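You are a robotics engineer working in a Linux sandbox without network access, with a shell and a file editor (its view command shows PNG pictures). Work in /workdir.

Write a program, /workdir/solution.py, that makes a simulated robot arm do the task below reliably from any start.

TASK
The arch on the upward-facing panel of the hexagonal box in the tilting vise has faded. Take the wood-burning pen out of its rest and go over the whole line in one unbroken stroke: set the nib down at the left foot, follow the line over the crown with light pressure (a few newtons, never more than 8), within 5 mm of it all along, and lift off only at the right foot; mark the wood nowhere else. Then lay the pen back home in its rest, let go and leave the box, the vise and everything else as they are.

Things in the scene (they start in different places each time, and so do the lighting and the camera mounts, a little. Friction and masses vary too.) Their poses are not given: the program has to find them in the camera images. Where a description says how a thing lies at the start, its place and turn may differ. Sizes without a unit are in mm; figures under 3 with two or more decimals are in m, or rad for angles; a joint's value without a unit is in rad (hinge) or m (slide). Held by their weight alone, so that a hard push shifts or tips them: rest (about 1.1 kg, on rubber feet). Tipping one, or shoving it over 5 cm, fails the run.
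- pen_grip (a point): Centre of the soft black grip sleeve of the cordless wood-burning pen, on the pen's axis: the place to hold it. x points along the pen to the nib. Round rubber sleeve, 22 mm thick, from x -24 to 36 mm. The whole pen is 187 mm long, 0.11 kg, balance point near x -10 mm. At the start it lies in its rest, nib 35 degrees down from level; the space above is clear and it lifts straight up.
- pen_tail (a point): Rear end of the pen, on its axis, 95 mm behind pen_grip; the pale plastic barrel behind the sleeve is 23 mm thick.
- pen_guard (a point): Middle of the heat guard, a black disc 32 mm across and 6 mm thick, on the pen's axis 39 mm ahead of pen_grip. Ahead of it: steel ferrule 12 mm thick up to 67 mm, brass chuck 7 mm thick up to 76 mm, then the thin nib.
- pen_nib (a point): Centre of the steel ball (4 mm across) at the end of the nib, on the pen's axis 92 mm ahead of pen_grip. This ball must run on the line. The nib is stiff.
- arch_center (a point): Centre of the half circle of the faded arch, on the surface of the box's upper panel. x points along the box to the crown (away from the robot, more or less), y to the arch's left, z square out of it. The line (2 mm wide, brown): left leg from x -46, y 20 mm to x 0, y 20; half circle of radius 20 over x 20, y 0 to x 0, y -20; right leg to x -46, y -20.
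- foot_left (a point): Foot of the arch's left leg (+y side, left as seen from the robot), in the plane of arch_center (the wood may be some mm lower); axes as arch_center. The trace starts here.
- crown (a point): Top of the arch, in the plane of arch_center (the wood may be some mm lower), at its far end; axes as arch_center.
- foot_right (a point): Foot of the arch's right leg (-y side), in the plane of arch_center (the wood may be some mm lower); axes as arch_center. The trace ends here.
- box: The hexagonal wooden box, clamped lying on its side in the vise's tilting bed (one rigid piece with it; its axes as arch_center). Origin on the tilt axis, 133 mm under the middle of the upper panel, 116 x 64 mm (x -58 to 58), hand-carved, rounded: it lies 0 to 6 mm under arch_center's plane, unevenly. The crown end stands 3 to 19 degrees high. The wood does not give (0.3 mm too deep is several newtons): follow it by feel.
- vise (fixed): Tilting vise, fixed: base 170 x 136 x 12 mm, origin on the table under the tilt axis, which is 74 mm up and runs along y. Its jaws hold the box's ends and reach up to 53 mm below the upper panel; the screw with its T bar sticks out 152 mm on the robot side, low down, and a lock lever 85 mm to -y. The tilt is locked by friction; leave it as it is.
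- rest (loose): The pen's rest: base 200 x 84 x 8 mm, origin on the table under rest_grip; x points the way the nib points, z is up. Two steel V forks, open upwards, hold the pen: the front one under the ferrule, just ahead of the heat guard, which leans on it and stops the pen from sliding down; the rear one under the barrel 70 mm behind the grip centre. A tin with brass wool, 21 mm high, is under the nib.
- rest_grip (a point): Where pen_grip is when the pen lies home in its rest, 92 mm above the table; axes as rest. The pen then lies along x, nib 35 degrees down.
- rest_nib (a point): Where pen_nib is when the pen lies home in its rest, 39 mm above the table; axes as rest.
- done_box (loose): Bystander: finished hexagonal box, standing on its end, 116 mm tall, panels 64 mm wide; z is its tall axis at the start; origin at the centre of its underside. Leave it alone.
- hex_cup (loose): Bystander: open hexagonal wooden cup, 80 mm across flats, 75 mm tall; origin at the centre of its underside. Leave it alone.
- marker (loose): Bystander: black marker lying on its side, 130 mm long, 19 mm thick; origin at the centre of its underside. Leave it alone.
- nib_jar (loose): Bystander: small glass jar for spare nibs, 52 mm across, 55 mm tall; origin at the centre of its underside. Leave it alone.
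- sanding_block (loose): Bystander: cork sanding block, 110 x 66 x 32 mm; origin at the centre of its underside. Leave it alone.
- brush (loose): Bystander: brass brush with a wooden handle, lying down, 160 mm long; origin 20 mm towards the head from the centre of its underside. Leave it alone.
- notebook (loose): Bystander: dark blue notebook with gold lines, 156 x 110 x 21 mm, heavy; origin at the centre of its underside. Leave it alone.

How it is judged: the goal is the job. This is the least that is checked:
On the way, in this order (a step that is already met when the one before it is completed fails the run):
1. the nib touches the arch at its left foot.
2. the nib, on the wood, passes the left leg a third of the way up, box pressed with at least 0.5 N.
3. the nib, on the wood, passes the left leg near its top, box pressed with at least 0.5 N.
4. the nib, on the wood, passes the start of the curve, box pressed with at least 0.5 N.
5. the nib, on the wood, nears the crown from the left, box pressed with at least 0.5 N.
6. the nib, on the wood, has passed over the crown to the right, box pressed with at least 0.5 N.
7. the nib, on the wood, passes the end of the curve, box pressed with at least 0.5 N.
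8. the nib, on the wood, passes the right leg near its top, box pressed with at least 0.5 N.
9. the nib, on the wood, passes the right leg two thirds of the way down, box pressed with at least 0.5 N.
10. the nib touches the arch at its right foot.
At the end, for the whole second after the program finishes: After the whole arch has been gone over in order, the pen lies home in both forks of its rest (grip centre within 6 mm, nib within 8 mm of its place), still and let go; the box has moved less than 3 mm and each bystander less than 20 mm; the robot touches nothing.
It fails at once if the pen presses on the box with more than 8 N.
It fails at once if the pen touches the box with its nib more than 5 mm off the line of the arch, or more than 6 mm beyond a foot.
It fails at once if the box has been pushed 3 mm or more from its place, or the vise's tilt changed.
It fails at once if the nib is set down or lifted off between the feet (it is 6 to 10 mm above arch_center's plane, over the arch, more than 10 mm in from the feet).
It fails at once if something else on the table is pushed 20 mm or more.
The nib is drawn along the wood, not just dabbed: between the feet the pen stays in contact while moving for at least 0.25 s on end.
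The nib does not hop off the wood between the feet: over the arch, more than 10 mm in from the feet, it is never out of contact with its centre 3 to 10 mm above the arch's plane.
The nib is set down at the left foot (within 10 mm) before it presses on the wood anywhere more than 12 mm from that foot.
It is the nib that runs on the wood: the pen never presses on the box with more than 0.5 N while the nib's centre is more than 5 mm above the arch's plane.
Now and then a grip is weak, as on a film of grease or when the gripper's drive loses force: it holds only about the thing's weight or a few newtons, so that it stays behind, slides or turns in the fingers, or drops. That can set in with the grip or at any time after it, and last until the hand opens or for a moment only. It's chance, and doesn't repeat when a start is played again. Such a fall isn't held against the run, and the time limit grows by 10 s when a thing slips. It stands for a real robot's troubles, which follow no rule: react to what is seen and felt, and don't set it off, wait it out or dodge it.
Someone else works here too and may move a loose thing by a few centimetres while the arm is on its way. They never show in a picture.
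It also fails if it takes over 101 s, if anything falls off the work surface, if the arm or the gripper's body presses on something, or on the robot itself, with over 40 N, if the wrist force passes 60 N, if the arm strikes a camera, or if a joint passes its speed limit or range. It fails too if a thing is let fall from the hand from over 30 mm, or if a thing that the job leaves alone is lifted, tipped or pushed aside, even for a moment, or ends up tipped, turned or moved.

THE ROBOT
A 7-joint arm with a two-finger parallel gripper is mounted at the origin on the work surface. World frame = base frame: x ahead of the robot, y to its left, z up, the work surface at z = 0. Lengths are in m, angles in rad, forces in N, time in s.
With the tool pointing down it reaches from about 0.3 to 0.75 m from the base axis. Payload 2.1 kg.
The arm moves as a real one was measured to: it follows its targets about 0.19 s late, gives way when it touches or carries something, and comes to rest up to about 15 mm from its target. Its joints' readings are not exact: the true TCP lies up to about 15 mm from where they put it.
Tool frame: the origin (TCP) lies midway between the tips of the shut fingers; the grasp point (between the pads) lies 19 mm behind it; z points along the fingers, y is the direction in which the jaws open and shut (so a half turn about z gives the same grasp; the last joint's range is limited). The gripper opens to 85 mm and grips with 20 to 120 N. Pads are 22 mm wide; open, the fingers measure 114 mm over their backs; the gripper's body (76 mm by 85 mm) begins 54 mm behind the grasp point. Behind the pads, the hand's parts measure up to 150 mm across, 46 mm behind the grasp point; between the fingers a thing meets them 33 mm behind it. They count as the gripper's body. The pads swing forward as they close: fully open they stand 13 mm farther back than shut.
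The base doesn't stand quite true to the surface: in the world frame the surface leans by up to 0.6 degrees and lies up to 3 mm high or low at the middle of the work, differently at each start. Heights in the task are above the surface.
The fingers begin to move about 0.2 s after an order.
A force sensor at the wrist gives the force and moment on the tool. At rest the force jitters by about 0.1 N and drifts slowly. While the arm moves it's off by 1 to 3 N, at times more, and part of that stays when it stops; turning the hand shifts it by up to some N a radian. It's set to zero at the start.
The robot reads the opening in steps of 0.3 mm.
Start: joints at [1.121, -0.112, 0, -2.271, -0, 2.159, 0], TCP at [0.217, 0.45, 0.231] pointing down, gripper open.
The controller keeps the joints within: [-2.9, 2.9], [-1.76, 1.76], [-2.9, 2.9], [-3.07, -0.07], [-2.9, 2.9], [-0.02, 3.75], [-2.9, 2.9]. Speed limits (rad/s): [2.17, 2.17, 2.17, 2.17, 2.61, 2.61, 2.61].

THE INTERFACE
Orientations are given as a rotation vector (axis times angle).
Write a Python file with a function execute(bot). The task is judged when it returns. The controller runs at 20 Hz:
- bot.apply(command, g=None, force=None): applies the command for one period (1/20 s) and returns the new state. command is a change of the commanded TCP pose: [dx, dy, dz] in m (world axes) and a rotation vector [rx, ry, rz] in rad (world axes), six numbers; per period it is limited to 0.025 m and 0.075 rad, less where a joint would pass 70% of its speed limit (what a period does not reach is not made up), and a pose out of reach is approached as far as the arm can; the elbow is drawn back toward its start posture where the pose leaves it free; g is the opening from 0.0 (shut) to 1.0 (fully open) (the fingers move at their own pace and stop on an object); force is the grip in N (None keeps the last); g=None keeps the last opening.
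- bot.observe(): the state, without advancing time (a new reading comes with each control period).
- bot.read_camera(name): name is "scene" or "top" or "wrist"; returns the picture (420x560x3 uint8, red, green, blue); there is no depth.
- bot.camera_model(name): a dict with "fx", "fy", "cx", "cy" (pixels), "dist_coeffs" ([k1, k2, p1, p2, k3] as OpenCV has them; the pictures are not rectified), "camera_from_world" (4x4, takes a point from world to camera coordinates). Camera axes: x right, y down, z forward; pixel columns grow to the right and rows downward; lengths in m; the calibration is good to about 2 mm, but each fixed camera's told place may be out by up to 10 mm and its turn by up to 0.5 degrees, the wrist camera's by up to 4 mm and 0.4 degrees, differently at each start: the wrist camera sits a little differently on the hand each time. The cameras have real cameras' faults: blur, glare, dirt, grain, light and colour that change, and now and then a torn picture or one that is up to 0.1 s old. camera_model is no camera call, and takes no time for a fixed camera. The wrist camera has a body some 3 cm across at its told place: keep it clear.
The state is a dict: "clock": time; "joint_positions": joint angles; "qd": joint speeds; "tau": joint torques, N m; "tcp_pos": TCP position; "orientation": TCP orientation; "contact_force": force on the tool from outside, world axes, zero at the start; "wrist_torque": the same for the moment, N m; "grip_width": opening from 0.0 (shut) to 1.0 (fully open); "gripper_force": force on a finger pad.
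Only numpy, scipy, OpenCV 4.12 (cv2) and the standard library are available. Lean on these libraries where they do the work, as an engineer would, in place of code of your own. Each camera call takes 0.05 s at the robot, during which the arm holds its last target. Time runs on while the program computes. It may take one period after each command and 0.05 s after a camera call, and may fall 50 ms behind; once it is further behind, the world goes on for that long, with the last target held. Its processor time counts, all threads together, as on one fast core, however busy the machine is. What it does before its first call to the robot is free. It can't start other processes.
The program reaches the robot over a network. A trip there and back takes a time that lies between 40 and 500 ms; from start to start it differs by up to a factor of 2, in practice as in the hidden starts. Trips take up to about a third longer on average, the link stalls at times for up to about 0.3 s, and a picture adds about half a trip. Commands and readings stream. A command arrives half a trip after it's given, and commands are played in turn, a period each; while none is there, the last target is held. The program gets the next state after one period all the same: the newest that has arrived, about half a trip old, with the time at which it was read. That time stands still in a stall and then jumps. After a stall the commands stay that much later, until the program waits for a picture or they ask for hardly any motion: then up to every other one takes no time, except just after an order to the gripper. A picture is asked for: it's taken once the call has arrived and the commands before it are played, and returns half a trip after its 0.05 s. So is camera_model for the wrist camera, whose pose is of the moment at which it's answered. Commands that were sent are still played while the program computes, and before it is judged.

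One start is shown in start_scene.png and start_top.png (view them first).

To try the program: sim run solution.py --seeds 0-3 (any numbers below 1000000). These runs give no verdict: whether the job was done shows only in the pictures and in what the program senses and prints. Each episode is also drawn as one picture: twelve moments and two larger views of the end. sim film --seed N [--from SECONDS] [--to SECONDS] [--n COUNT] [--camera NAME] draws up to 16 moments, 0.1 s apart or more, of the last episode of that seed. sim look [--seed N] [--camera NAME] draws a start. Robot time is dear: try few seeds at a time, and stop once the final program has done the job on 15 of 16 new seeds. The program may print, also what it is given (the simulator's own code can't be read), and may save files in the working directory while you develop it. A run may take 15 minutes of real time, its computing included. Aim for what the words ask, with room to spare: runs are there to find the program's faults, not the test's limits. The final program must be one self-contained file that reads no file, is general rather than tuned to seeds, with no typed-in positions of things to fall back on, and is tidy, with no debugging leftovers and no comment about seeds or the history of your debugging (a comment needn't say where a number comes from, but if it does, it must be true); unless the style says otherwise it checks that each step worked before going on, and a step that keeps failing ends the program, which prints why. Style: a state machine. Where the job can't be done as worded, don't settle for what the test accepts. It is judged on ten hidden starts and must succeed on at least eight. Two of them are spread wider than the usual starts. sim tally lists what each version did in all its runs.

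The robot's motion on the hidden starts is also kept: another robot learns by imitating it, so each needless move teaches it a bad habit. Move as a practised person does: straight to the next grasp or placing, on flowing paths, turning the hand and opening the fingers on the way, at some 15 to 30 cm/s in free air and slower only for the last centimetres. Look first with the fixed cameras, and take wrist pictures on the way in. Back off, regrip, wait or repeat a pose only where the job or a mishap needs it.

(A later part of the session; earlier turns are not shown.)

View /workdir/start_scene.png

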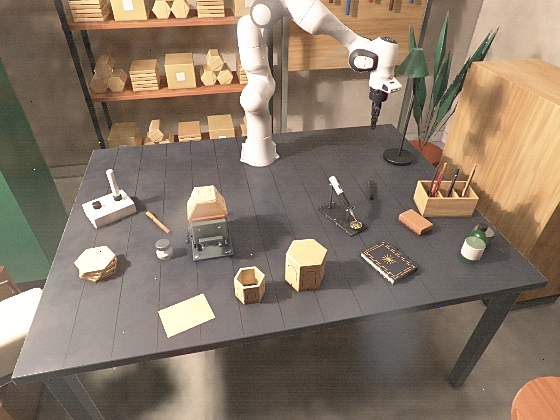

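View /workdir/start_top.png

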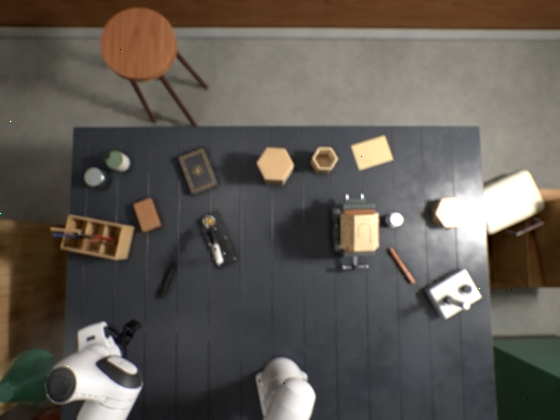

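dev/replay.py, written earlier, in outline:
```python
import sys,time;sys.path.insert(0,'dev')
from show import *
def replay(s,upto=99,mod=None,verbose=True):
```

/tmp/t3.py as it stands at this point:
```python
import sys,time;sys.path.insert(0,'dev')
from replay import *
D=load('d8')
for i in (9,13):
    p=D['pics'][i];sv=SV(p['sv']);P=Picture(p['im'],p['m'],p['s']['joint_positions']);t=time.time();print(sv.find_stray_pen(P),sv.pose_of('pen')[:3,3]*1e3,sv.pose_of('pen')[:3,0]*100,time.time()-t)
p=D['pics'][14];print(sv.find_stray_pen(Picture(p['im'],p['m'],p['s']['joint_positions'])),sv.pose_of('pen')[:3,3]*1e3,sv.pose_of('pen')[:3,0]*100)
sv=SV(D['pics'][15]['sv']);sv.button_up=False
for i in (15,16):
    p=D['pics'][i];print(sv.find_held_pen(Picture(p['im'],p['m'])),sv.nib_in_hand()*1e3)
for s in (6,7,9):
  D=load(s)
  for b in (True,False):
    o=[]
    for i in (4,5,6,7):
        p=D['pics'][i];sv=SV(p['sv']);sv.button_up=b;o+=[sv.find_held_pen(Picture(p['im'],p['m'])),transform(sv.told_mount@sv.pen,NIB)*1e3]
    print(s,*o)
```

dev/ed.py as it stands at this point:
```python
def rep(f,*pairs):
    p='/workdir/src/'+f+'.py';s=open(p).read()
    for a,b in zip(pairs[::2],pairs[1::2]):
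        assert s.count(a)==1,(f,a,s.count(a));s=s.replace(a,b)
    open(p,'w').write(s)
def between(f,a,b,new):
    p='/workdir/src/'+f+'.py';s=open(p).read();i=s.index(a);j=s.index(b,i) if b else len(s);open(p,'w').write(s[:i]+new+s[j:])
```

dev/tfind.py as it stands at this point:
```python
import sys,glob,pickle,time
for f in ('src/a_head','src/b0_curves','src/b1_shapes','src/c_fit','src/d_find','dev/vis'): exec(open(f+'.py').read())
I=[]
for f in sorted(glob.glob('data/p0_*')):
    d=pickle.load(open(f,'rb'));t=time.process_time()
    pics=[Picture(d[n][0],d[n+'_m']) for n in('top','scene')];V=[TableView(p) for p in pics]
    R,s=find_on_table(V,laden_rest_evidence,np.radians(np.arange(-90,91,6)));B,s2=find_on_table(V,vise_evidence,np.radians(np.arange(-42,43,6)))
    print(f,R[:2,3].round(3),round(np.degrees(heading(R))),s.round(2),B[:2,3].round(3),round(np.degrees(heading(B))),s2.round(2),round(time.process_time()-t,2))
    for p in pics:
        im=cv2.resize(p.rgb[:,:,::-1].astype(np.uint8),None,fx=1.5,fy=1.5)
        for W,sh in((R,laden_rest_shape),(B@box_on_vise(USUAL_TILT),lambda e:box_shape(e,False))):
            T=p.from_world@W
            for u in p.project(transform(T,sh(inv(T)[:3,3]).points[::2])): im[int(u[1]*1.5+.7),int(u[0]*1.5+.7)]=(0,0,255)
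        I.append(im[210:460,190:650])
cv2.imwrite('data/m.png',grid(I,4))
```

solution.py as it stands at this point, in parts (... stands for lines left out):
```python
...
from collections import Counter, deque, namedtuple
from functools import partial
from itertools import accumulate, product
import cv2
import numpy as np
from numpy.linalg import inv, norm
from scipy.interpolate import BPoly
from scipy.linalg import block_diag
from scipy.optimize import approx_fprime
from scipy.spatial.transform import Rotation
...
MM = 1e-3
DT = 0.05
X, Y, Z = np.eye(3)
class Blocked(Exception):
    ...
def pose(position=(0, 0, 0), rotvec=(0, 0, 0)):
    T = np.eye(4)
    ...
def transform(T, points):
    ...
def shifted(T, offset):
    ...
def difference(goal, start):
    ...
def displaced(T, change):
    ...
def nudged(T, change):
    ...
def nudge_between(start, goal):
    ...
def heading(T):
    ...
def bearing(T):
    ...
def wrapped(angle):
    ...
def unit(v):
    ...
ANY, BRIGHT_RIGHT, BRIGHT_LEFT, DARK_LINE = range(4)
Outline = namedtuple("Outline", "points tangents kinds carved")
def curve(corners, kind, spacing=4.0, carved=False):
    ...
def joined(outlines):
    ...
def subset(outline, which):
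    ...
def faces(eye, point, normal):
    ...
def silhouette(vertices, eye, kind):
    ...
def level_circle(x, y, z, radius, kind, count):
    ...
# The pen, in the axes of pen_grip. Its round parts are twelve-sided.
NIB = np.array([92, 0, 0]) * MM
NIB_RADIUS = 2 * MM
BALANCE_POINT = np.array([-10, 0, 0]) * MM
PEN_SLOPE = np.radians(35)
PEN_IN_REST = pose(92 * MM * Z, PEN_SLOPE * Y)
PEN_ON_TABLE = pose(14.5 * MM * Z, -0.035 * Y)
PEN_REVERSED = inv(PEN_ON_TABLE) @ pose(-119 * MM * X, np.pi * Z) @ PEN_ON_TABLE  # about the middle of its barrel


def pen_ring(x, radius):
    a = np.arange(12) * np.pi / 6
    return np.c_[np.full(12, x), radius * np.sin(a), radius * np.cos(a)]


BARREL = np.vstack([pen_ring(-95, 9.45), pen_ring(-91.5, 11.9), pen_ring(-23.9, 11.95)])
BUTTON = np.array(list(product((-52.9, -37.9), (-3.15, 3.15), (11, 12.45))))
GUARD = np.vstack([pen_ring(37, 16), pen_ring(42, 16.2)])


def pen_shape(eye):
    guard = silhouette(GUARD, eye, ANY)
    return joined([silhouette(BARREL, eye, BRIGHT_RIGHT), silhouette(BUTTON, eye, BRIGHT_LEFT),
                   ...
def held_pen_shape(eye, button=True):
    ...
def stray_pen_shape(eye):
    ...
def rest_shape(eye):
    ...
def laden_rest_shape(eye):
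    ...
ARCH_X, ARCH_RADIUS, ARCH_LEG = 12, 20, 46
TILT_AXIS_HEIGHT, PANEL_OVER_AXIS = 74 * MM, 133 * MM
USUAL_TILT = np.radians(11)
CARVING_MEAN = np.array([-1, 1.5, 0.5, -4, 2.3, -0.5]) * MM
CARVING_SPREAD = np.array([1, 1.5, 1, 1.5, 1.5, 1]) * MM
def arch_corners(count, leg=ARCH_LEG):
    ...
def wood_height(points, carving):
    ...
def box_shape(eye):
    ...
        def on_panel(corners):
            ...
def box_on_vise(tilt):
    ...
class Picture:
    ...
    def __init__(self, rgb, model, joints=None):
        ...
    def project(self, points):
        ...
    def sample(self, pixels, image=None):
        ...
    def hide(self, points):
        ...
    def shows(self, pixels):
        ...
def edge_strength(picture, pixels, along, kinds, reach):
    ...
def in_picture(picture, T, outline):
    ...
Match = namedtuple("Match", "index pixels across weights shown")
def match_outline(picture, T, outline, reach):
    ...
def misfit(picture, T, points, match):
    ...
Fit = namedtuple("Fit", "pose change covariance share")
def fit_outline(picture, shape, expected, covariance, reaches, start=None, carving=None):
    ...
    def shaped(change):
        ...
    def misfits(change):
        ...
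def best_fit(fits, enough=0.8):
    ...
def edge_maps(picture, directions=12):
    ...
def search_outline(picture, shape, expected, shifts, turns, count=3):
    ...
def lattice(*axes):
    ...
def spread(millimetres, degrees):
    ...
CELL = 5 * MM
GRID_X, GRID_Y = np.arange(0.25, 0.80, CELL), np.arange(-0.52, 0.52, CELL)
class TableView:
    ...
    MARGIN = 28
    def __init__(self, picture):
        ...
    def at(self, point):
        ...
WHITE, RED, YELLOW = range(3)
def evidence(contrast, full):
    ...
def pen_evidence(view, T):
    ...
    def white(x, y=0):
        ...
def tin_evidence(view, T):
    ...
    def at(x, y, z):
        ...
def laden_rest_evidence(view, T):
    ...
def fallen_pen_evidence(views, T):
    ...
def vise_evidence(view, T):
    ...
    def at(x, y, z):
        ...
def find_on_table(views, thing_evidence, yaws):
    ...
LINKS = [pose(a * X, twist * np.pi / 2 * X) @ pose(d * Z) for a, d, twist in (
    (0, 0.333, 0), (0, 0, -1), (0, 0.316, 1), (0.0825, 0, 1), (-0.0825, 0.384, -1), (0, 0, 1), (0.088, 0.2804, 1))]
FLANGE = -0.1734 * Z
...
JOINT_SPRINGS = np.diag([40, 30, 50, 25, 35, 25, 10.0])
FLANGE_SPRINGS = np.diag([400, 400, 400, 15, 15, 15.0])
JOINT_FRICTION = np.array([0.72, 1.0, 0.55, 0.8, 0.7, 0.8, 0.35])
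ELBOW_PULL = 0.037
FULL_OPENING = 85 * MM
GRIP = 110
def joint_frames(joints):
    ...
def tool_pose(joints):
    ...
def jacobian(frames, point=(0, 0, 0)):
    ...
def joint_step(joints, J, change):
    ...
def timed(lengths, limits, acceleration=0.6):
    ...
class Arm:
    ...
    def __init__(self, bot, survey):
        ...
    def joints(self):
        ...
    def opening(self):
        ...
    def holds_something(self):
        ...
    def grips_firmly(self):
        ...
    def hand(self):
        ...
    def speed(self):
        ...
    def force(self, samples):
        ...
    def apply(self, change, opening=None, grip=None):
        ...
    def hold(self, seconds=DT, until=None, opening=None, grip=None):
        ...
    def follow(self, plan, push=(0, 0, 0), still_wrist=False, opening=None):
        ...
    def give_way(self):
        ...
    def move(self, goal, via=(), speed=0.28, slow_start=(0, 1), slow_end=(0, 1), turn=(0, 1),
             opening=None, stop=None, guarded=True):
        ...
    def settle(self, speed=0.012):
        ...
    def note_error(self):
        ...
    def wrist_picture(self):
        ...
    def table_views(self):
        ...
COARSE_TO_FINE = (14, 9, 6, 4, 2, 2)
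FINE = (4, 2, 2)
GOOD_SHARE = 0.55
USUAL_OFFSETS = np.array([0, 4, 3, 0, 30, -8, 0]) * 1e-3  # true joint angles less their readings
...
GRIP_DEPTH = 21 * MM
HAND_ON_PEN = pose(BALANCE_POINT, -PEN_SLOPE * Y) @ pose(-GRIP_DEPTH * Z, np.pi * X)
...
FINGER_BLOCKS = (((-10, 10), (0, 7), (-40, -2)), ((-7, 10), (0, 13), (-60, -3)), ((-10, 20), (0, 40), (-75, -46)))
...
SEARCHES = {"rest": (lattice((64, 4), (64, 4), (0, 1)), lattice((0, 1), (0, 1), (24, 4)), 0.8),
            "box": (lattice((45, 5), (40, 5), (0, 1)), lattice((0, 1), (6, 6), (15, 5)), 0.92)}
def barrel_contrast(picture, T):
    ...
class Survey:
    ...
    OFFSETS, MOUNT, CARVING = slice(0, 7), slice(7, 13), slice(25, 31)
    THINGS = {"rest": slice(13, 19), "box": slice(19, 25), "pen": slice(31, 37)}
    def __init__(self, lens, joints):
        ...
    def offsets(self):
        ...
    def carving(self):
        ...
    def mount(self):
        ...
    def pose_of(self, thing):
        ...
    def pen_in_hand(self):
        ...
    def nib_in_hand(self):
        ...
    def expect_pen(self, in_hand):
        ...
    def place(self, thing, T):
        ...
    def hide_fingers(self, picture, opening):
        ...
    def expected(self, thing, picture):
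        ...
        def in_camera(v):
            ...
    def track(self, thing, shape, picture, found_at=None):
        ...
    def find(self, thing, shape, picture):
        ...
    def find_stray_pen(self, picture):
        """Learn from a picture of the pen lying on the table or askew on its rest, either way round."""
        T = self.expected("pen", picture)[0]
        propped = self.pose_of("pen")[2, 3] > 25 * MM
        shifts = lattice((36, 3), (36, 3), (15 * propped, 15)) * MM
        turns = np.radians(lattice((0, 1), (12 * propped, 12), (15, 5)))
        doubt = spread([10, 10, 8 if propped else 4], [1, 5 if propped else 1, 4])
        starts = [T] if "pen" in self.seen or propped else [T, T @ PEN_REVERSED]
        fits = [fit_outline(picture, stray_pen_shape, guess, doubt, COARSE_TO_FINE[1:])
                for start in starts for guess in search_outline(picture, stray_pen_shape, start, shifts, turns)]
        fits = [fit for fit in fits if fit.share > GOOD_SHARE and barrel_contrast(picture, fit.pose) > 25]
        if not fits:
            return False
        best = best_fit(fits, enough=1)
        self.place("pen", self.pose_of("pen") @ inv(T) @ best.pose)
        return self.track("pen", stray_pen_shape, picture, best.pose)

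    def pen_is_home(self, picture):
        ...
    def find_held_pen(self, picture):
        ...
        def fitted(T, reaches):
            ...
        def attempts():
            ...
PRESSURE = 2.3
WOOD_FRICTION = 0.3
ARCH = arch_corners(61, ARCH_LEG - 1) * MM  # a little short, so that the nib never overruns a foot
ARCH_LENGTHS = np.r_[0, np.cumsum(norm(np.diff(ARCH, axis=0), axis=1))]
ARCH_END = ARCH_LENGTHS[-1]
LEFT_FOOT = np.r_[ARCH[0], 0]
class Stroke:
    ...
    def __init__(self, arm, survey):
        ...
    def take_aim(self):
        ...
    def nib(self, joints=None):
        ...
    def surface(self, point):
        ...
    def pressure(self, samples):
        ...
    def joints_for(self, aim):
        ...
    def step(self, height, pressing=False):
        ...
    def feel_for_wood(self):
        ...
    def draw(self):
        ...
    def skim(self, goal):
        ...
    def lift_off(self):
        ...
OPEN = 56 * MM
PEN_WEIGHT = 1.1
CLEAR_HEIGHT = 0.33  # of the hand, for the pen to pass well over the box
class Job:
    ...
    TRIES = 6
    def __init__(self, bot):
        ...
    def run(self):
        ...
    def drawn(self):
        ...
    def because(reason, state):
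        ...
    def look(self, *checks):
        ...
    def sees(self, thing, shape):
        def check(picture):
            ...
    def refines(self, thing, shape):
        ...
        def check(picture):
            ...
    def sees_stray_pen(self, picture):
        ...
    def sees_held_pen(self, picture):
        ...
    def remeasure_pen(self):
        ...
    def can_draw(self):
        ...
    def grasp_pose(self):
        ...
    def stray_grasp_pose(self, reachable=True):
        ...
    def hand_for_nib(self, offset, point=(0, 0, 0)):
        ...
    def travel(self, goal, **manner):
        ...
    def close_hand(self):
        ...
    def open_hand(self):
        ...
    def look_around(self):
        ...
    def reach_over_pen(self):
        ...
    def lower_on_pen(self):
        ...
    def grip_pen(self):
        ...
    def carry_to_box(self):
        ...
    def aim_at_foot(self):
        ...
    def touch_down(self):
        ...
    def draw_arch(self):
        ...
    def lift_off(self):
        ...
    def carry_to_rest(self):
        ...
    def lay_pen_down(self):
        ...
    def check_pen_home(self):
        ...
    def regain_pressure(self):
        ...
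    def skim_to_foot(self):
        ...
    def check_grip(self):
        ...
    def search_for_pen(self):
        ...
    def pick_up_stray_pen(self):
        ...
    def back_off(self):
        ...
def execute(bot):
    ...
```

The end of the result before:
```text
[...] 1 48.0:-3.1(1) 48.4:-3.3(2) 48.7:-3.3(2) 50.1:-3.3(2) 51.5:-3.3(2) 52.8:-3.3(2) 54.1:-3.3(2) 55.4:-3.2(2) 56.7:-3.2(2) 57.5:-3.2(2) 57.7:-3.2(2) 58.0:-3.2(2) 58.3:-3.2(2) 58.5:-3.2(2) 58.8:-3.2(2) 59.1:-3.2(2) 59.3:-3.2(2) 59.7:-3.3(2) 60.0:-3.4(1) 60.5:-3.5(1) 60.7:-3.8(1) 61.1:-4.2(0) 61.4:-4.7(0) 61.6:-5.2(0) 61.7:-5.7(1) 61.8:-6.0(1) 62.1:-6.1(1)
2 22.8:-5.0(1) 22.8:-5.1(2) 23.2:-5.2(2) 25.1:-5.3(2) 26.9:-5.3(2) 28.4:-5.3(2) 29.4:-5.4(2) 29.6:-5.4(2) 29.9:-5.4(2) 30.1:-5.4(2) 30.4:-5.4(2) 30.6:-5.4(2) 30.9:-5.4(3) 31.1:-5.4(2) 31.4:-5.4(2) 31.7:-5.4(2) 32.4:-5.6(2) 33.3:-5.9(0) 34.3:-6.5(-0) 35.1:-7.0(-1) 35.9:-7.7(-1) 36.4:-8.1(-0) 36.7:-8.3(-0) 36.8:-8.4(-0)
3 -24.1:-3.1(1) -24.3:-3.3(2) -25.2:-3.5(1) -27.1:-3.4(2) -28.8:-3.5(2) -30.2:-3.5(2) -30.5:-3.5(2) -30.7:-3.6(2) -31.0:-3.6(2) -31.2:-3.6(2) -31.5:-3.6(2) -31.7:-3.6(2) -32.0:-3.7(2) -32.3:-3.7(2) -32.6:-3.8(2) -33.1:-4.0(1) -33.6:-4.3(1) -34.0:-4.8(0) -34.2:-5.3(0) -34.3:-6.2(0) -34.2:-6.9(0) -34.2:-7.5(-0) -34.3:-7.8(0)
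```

```bash
cd /workdir; sed -i 's/pen_ring(-95, 9.45), pen_ring(-91.5, 11.9), pen_ring(-23.9, 11.95)/pen_ring(-95, 9.4), pen_ring(-91.6, 11.75), pen_ring(-24.1, 11.9)/; s/product((-52.9, -37.9), (-3.15, 3.15), (11, 12.45))/product((-53.3, -38.1), (-3.15, 3.15), (11, 12.35))/' src/b1_shapes.py; cat src/*.py > solution.py; cat > /tmp/t3.py <<'E'
import sys,time;sys.path.insert(0,'dev')
from replay import *
D=load('d8');f0=S.fit_outline;I=[]
def f(p,sh,T,*a,**k):
    r=f0(p,sh,T,*a,**k);print(r.share,barrel_contrast(p,r.pose),r.change*1e3);I.append(draw(p,r.pose,sh(inv(r.pose)[:3,3]),3,(190,290))[:800]);return r
S.fit_outline=f
p=D['pics'][9];sv=SV(p['sv']);P=Picture(p['im'],p['m'],p['s']['joint_positions']);print(sv.find_stray_pen(P))
cv2.imwrite('data/m.png',np.hstack(I))
E
python3 /tmp/t3.py
```

View /workdir/data/m.png

```text
0.44171779141104295 27.582764 [-2.3  0.5  1.2  0.3  3.8 70.6]
0.43902439024390244 27.216919 [ -3.1  -2.2   1.2   0.5   4.5 -15. ]
0.3719512195121951 27.76355 [ -1.6  -0.1  -0.5   0.2  -2.3 -20.3]
0.4294478527607362 -3.032402 [ 2.1  2.8  0.4 -0.2 -0.2  7.6]
0.2682926829268293 2.047821 [ 3.1  0.4  0.4  0.3  0.5 22.7]
0.35365853658536583 2.72464 [  2.5   0.9   0.3  -0.3  -0.6 -11.3]
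False
```

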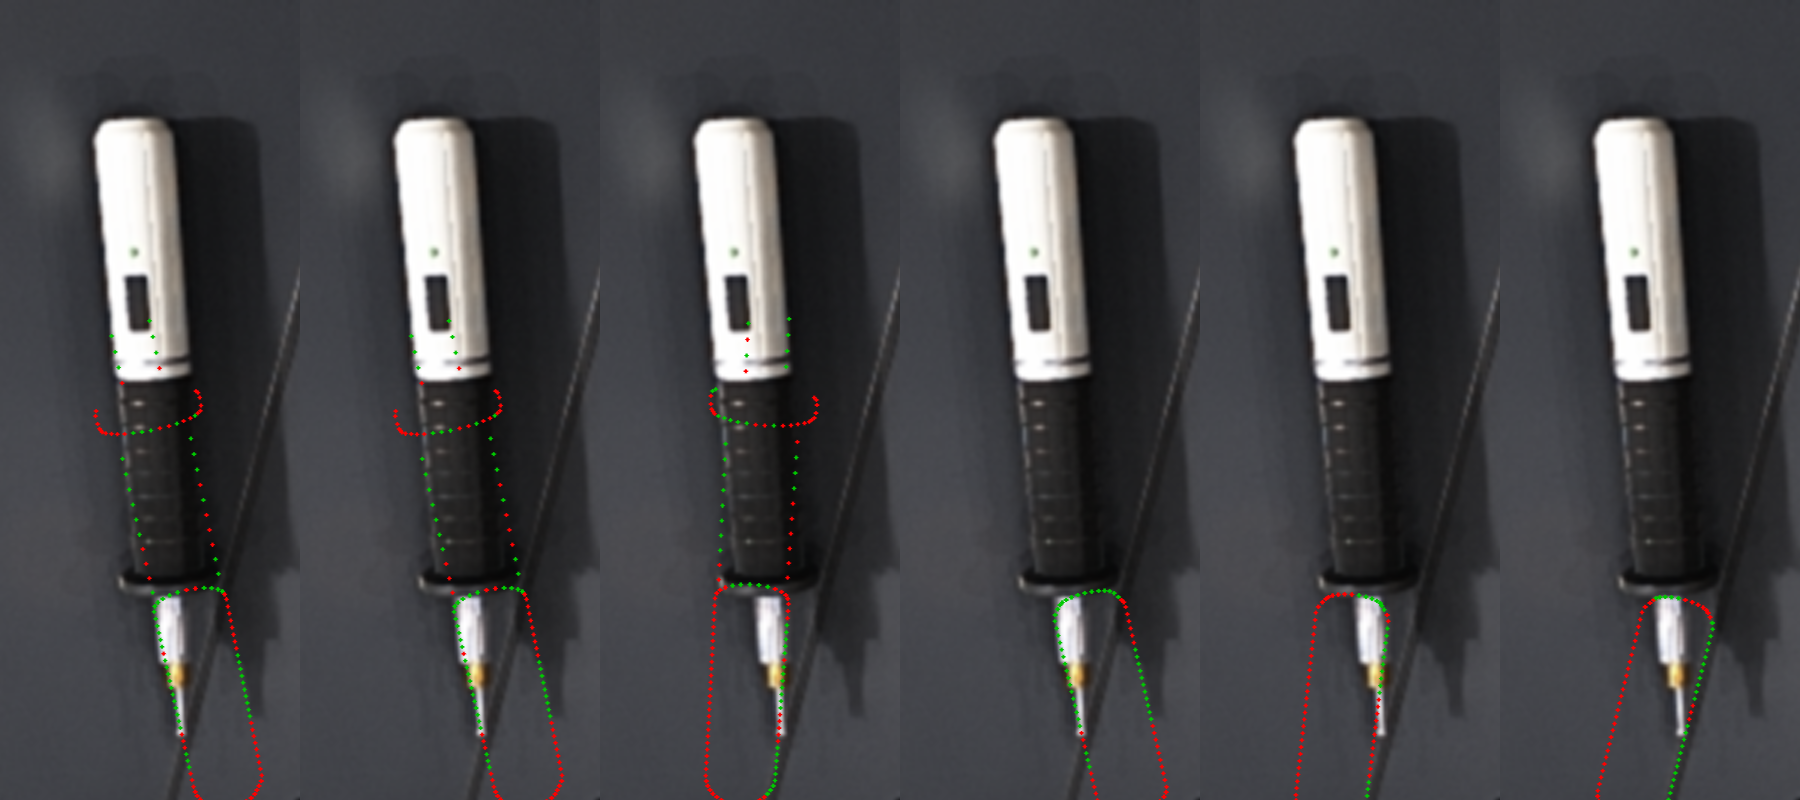

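```bash
cd /workdir; python3 - <<'E'
import sys;sys.path.insert(0,'dev')
from ed import *
between('f_survey','        propped = self','        fits = [fit for','''        if self.pose_of("pen")[2, 3] > 25 * MM:
            shifts, turns = lattice((36, 3), (27, 3), (15, 15)), lattice((0, 1), (12, 12), (15, 5))
            doubt = spread([10, 10, 8], [1, 5, 4])
        else:
            reach, turn = (40, 20) if "pen" in self.seen else (110, 180)
            shifts, turns = lattice((reach, 5), (reach, 5), (0, 1)), lattice((0, 1), (0, 1), (turn, 10))
            doubt = spread([10, 10, 4], [1, 1.5, 5])
        fits = [fit_outline(picture, stray_pen_shape, guess, doubt, COARSE_TO_FINE[1:])
                for guess in search_outline(picture, stray_pen_shape, T, shifts * MM, np.radians(turns), count=6)]
''')
rep('f_survey',', either way round.','.')
between('b1_shapes','PEN_REVERSED','\n\ndef pen_ring','')
E
cat src/*.py > solution.py; python3 /tmp/t3.py
cat > /tmp/t4.py <<'E'
import sys,time;sys.path.insert(0,'dev')
from replay import *
rng=np.random.default_rng(0)
def glare(im):
    y,x=np.mgrid[:420,:560];c=rng.uniform([150,80],[380,280]);return np.clip(im*1.2+170*np.exp(-((x-c[0])**2+(y-c[1])**2)/2/90**2)[...,None],0,255).astype(np.uint8)
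M=dict(blur=lambda im:cv2.GaussianBlur(im,(0,0),1.8),dark=lambda im:np.clip(im*.45+rng.normal(0,7,im.shape),0,255).astype(np.uint8),bright=lambda im:np.clip(im*1.7,0,255).astype(np.uint8),glare=glare,flat=lambda im:cv2.GaussianBlur((im*.45+70).astype(np.uint8),(0,0),1.2))
import io,contextlib
for s in (3,6,7,9,2):
    def go(m):
        b=io.StringIO()
        with contextlib.redirect_stdout(b): replay(s,8,m)
        D,sv=replay(s,6,m,False);return transform(inv(sv.pose_of('box'))@tool_pose(D['log'][D['stroke'][50]['i']]['joint_positions']+sv.offsets),sv.nib_in_hand())*1e3,b.getvalue()
    n0,_=go(None);import re
    for k,m in M.items():
        n,o=go(m);print(s,k,n-n0,' '.join(re.findall(r'\d\w+!*:[\d.]+',o)))
E
OMP_NUM_THREADS=1 python3 /tmp/t4.py
```

```text
0.9631901840490797 169.37277 [  2.2  -1.4  -7.6   2.9  16.9 -53.1]
0.7899159663865546 143.56073 [  0.2  -4.9  -0.9  -1.9  -1.3 -53.6]
0.9386503067484663 167.54572 [  2.5   8.5  -8.1   2.1  21.4 113.7]
0.9386503067484663 167.54572 [  2.5   8.5  -8.1   2.1  21.4 113.7]
0.7647058823529411 142.94499 [ 1.2  3.3 -1.  -1.7 -4.6 94.7]
0.3987730061349693 179.61621 [ -0.5  -1.6  -2.1  -0.2  -4.4 -52.3]
0.8711656441717791 169.86787 [-0.2  0.4 -4.4  1.7 33.8  4.9  0.   0.   0.   0.   0.   0. ]
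True
3 blur [0.3 0.3 0. ] 2lad:0.81 3lad:0.81 4hel:0.91 4res:1.00 5hel:0.86 5box:0.86 6hel:0.93 6box:0.88 7hel:0.94 7res:0.87 8lad:0.82
3 dark [-0. -0. -0.] 2lad:0.91 3lad:0.87 4hel:0.94 4res:1.00 5hel:0.94 5box:0.93 6hel:0.93 6box:0.89 7hel:0.97 7res:0.92 8lad:0.88
3 bright [-0.1 -0.1  0.1] 2lad:0.94 3lad:0.89 4hel:0.95 4res:1.00 5hel:0.99 5box:0.92 6hel:0.95 6box:0.90 7hel:0.99 7res:0.94 8lad:0.88
3 glare [-0.1  0.  -0.1] 2lad:0.79 3lad:0.81 4hel:0.93 4res:1.00 5hel:0.97 5box:0.76 6hel:0.98 6box:0.88 7hel:0.89 7res:0.87 8lad:0.73
3 flat [0.1 0.2 0. ] 2lad:0.82 3lad:0.81 4hel:0.91 4res:0.91 5hel:0.84 5box:0.87 6hel:0.84 6box:0.86 7hel:0.92 7res:0.85 8lad:0.78
6 blur [-0.4  0.  -3.3] 2lad:0.80 3lad:0.80 4hel:0.82 4res:0.86 5hel:0.80 5box:0.88 6hel:0.81 6box:0.83 7hel:0.65 7res:0.86 8lad:0.84 8pen:0.84 8res:0.82
6 dark [ 0. -0.  0.] 2lad:0.89 3lad:0.86 4hel:0.86 4res:0.92 5hel:0.86 5box:0.98 6hel:0.86 6box:0.83 7hel:0.73 7res:0.92 8lad:0.87 8pen:0.87 8res:0.82
6 bright [ 0.1 -0.  -0. ] 2lad:0.92 3lad:0.78 4hel:0.71 4res:0.92 5hel:0.83 5box:0.97 6hel:0.86 6box:0.89 7hel:0.68 7res:0.96 8lad:0.71 8pen:0.71 8res:0.79
6 glare [-0.1 -0.1  0.4] 2lad:0.84 3lad:0.57 4hel:0.89 4res:0.92 5hel:0.93 5box:0.96 6hel:0.91 6box:0.88 7hel:0.69 7res:0.79 8lad!!:0.46 8pen!!:0.46 8res:0.56
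6 flat [-0.5  0.1 -3.6] 2lad:0.83 3lad:0.80 4hel:0.73 4res:0.85 5hel:0.79 5box:0.87 6hel:0.77 6box:0.76 7hel!!:0.60 7res:0.64 8lad:0.81 8pen:0.81 8res:0.72
7 blur [ 0.5  0.5 -0.1] 2lad:0.83 3lad:0.78 4hel:0.75 4res:0.98 5hel:0.78 5box:0.90 6hel:0.84 6box:0.75 7hel:0.70 7res:0.84 8lad:0.82 8pen:0.82 8res:0.76
7 dark [-0.1 -0.  -0. ] 2lad:0.94 3lad:0.84 4hel:0.84 4res:0.98 5hel:0.88 5box:0.97 6hel:0.92 6box:0.79 7hel:0.82 7res:0.83 8lad:0.93 8pen:0.93 8res:0.91
7 bright [-0.  -0.2 -0.1] 2lad:0.94 3lad:0.81 4hel:0.90 4res:0.98 5hel:0.79 5box:0.99 6hel:0.79 6box:0.83 7hel:0.92 7res:0.98 8lad:0.93 8pen:0.93 8res:0.91
7 glare [ 0.1 -0.1 -0.2] 2lad:0.59 3lad!!:0.53 4hel:0.84 4res:0.88 5hel:0.64 5box:0.95 6hel:0.95 6box:0.74 7hel:0.63 7res:0.86 8lad:0.81 8pen:0.81 8res:0.78
7 flat [-0.1  0.3 -0.5] 2lad:0.80 3lad:0.78 4hel:0.77 4res:0.92 5hel:0.76 5box:0.92 6hel:0.84 6box:0.67 7hel:0.69 7res:0.77 8lad:0.82 8pen:0.82 8res:0.72
9 blur [0.4 0.5 0.3] 2lad:0.84 3lad:0.75 4hel:0.80 4res:0.91 5hel:0.86 5box:0.86 6hel:0.82 6box:0.77 7hel:0.86 7res:0.81 8lad:0.80 8pen:0.80 8res:0.70
9 dark [0.1 0.1 0.1] 2lad:0.90 3lad:0.80 4hel:0.86 4res:0.91 5hel:0.87 5box:0.91 6hel:0.92 6box:0.91 7hel:0.89 7res:0.84 8lad:0.86 8pen:0.86 8res:0.77
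9 bright [ 0.2 -0.1 -0.3] 2lad:0.95 3lad!!:0.50 4hel:0.81 4res:0.95 5hel:0.95 5box:0.96 6hel:0.96 6box:0.91 7hel:0.96 7res:0.97 8lad!!:0.28 8pen!!:0.28 8res!!:0.41
9 glare [ 0.5  0.1 -0.3] 2lad:0.60 3lad!!:0.43 4hel:0.65 4res:0.94 5hel:0.79 5box:0.90 6hel:0.95 6box:0.96 7hel:0.81 7res:0.89 8lad!!:0.18 8pen!!:0.18 8res!!:0.32
9 flat [ 2.8 -0.2  2.4] 2lad:0.83 3lad:0.68 4hel:0.77 4res:0.71 5hel:0.85 5box:0.85 6hel:0.80 6box:0.74 7hel:0.79 7res:0.69 8lad:0.70 8pen:0.70 8res:0.57
2 blur [ 0.5  0.3 -0.1] 2lad:0.86 3lad:0.80 4hel:0.90 4res:0.91 5hel:0.92 5box:0.92 6hel:0.91 6box:0.85
2 dark [-0.1 -0.  -0. ] 2lad:0.94 3lad:0.90 4hel:0.95 4res:0.97 5hel:0.94 5box:0.98 6hel:0.95 6box:0.87
2 bright [-0.6 -0.1  0.1] 2lad:0.94 3lad:0.89 4hel:0.78 4res:1.00 5hel:0.89 5box:0.83 6hel:0.76 6box:0.94
2 glare [-4.9  0.9 -1.6] 2lad:0.96 3lad:0.76 4hel!!:0.59 4res!!:0.54 5hel:0.75 5box:0.71 6hel:0.95 6box!!:0.48
2 flat [0.2 0.2 0.1] 2lad:0.86 3lad:0.80 4hel:0.89 4res:0.83 5hel:0.89 5box:0.87 6hel:0.95 6box:0.74
```

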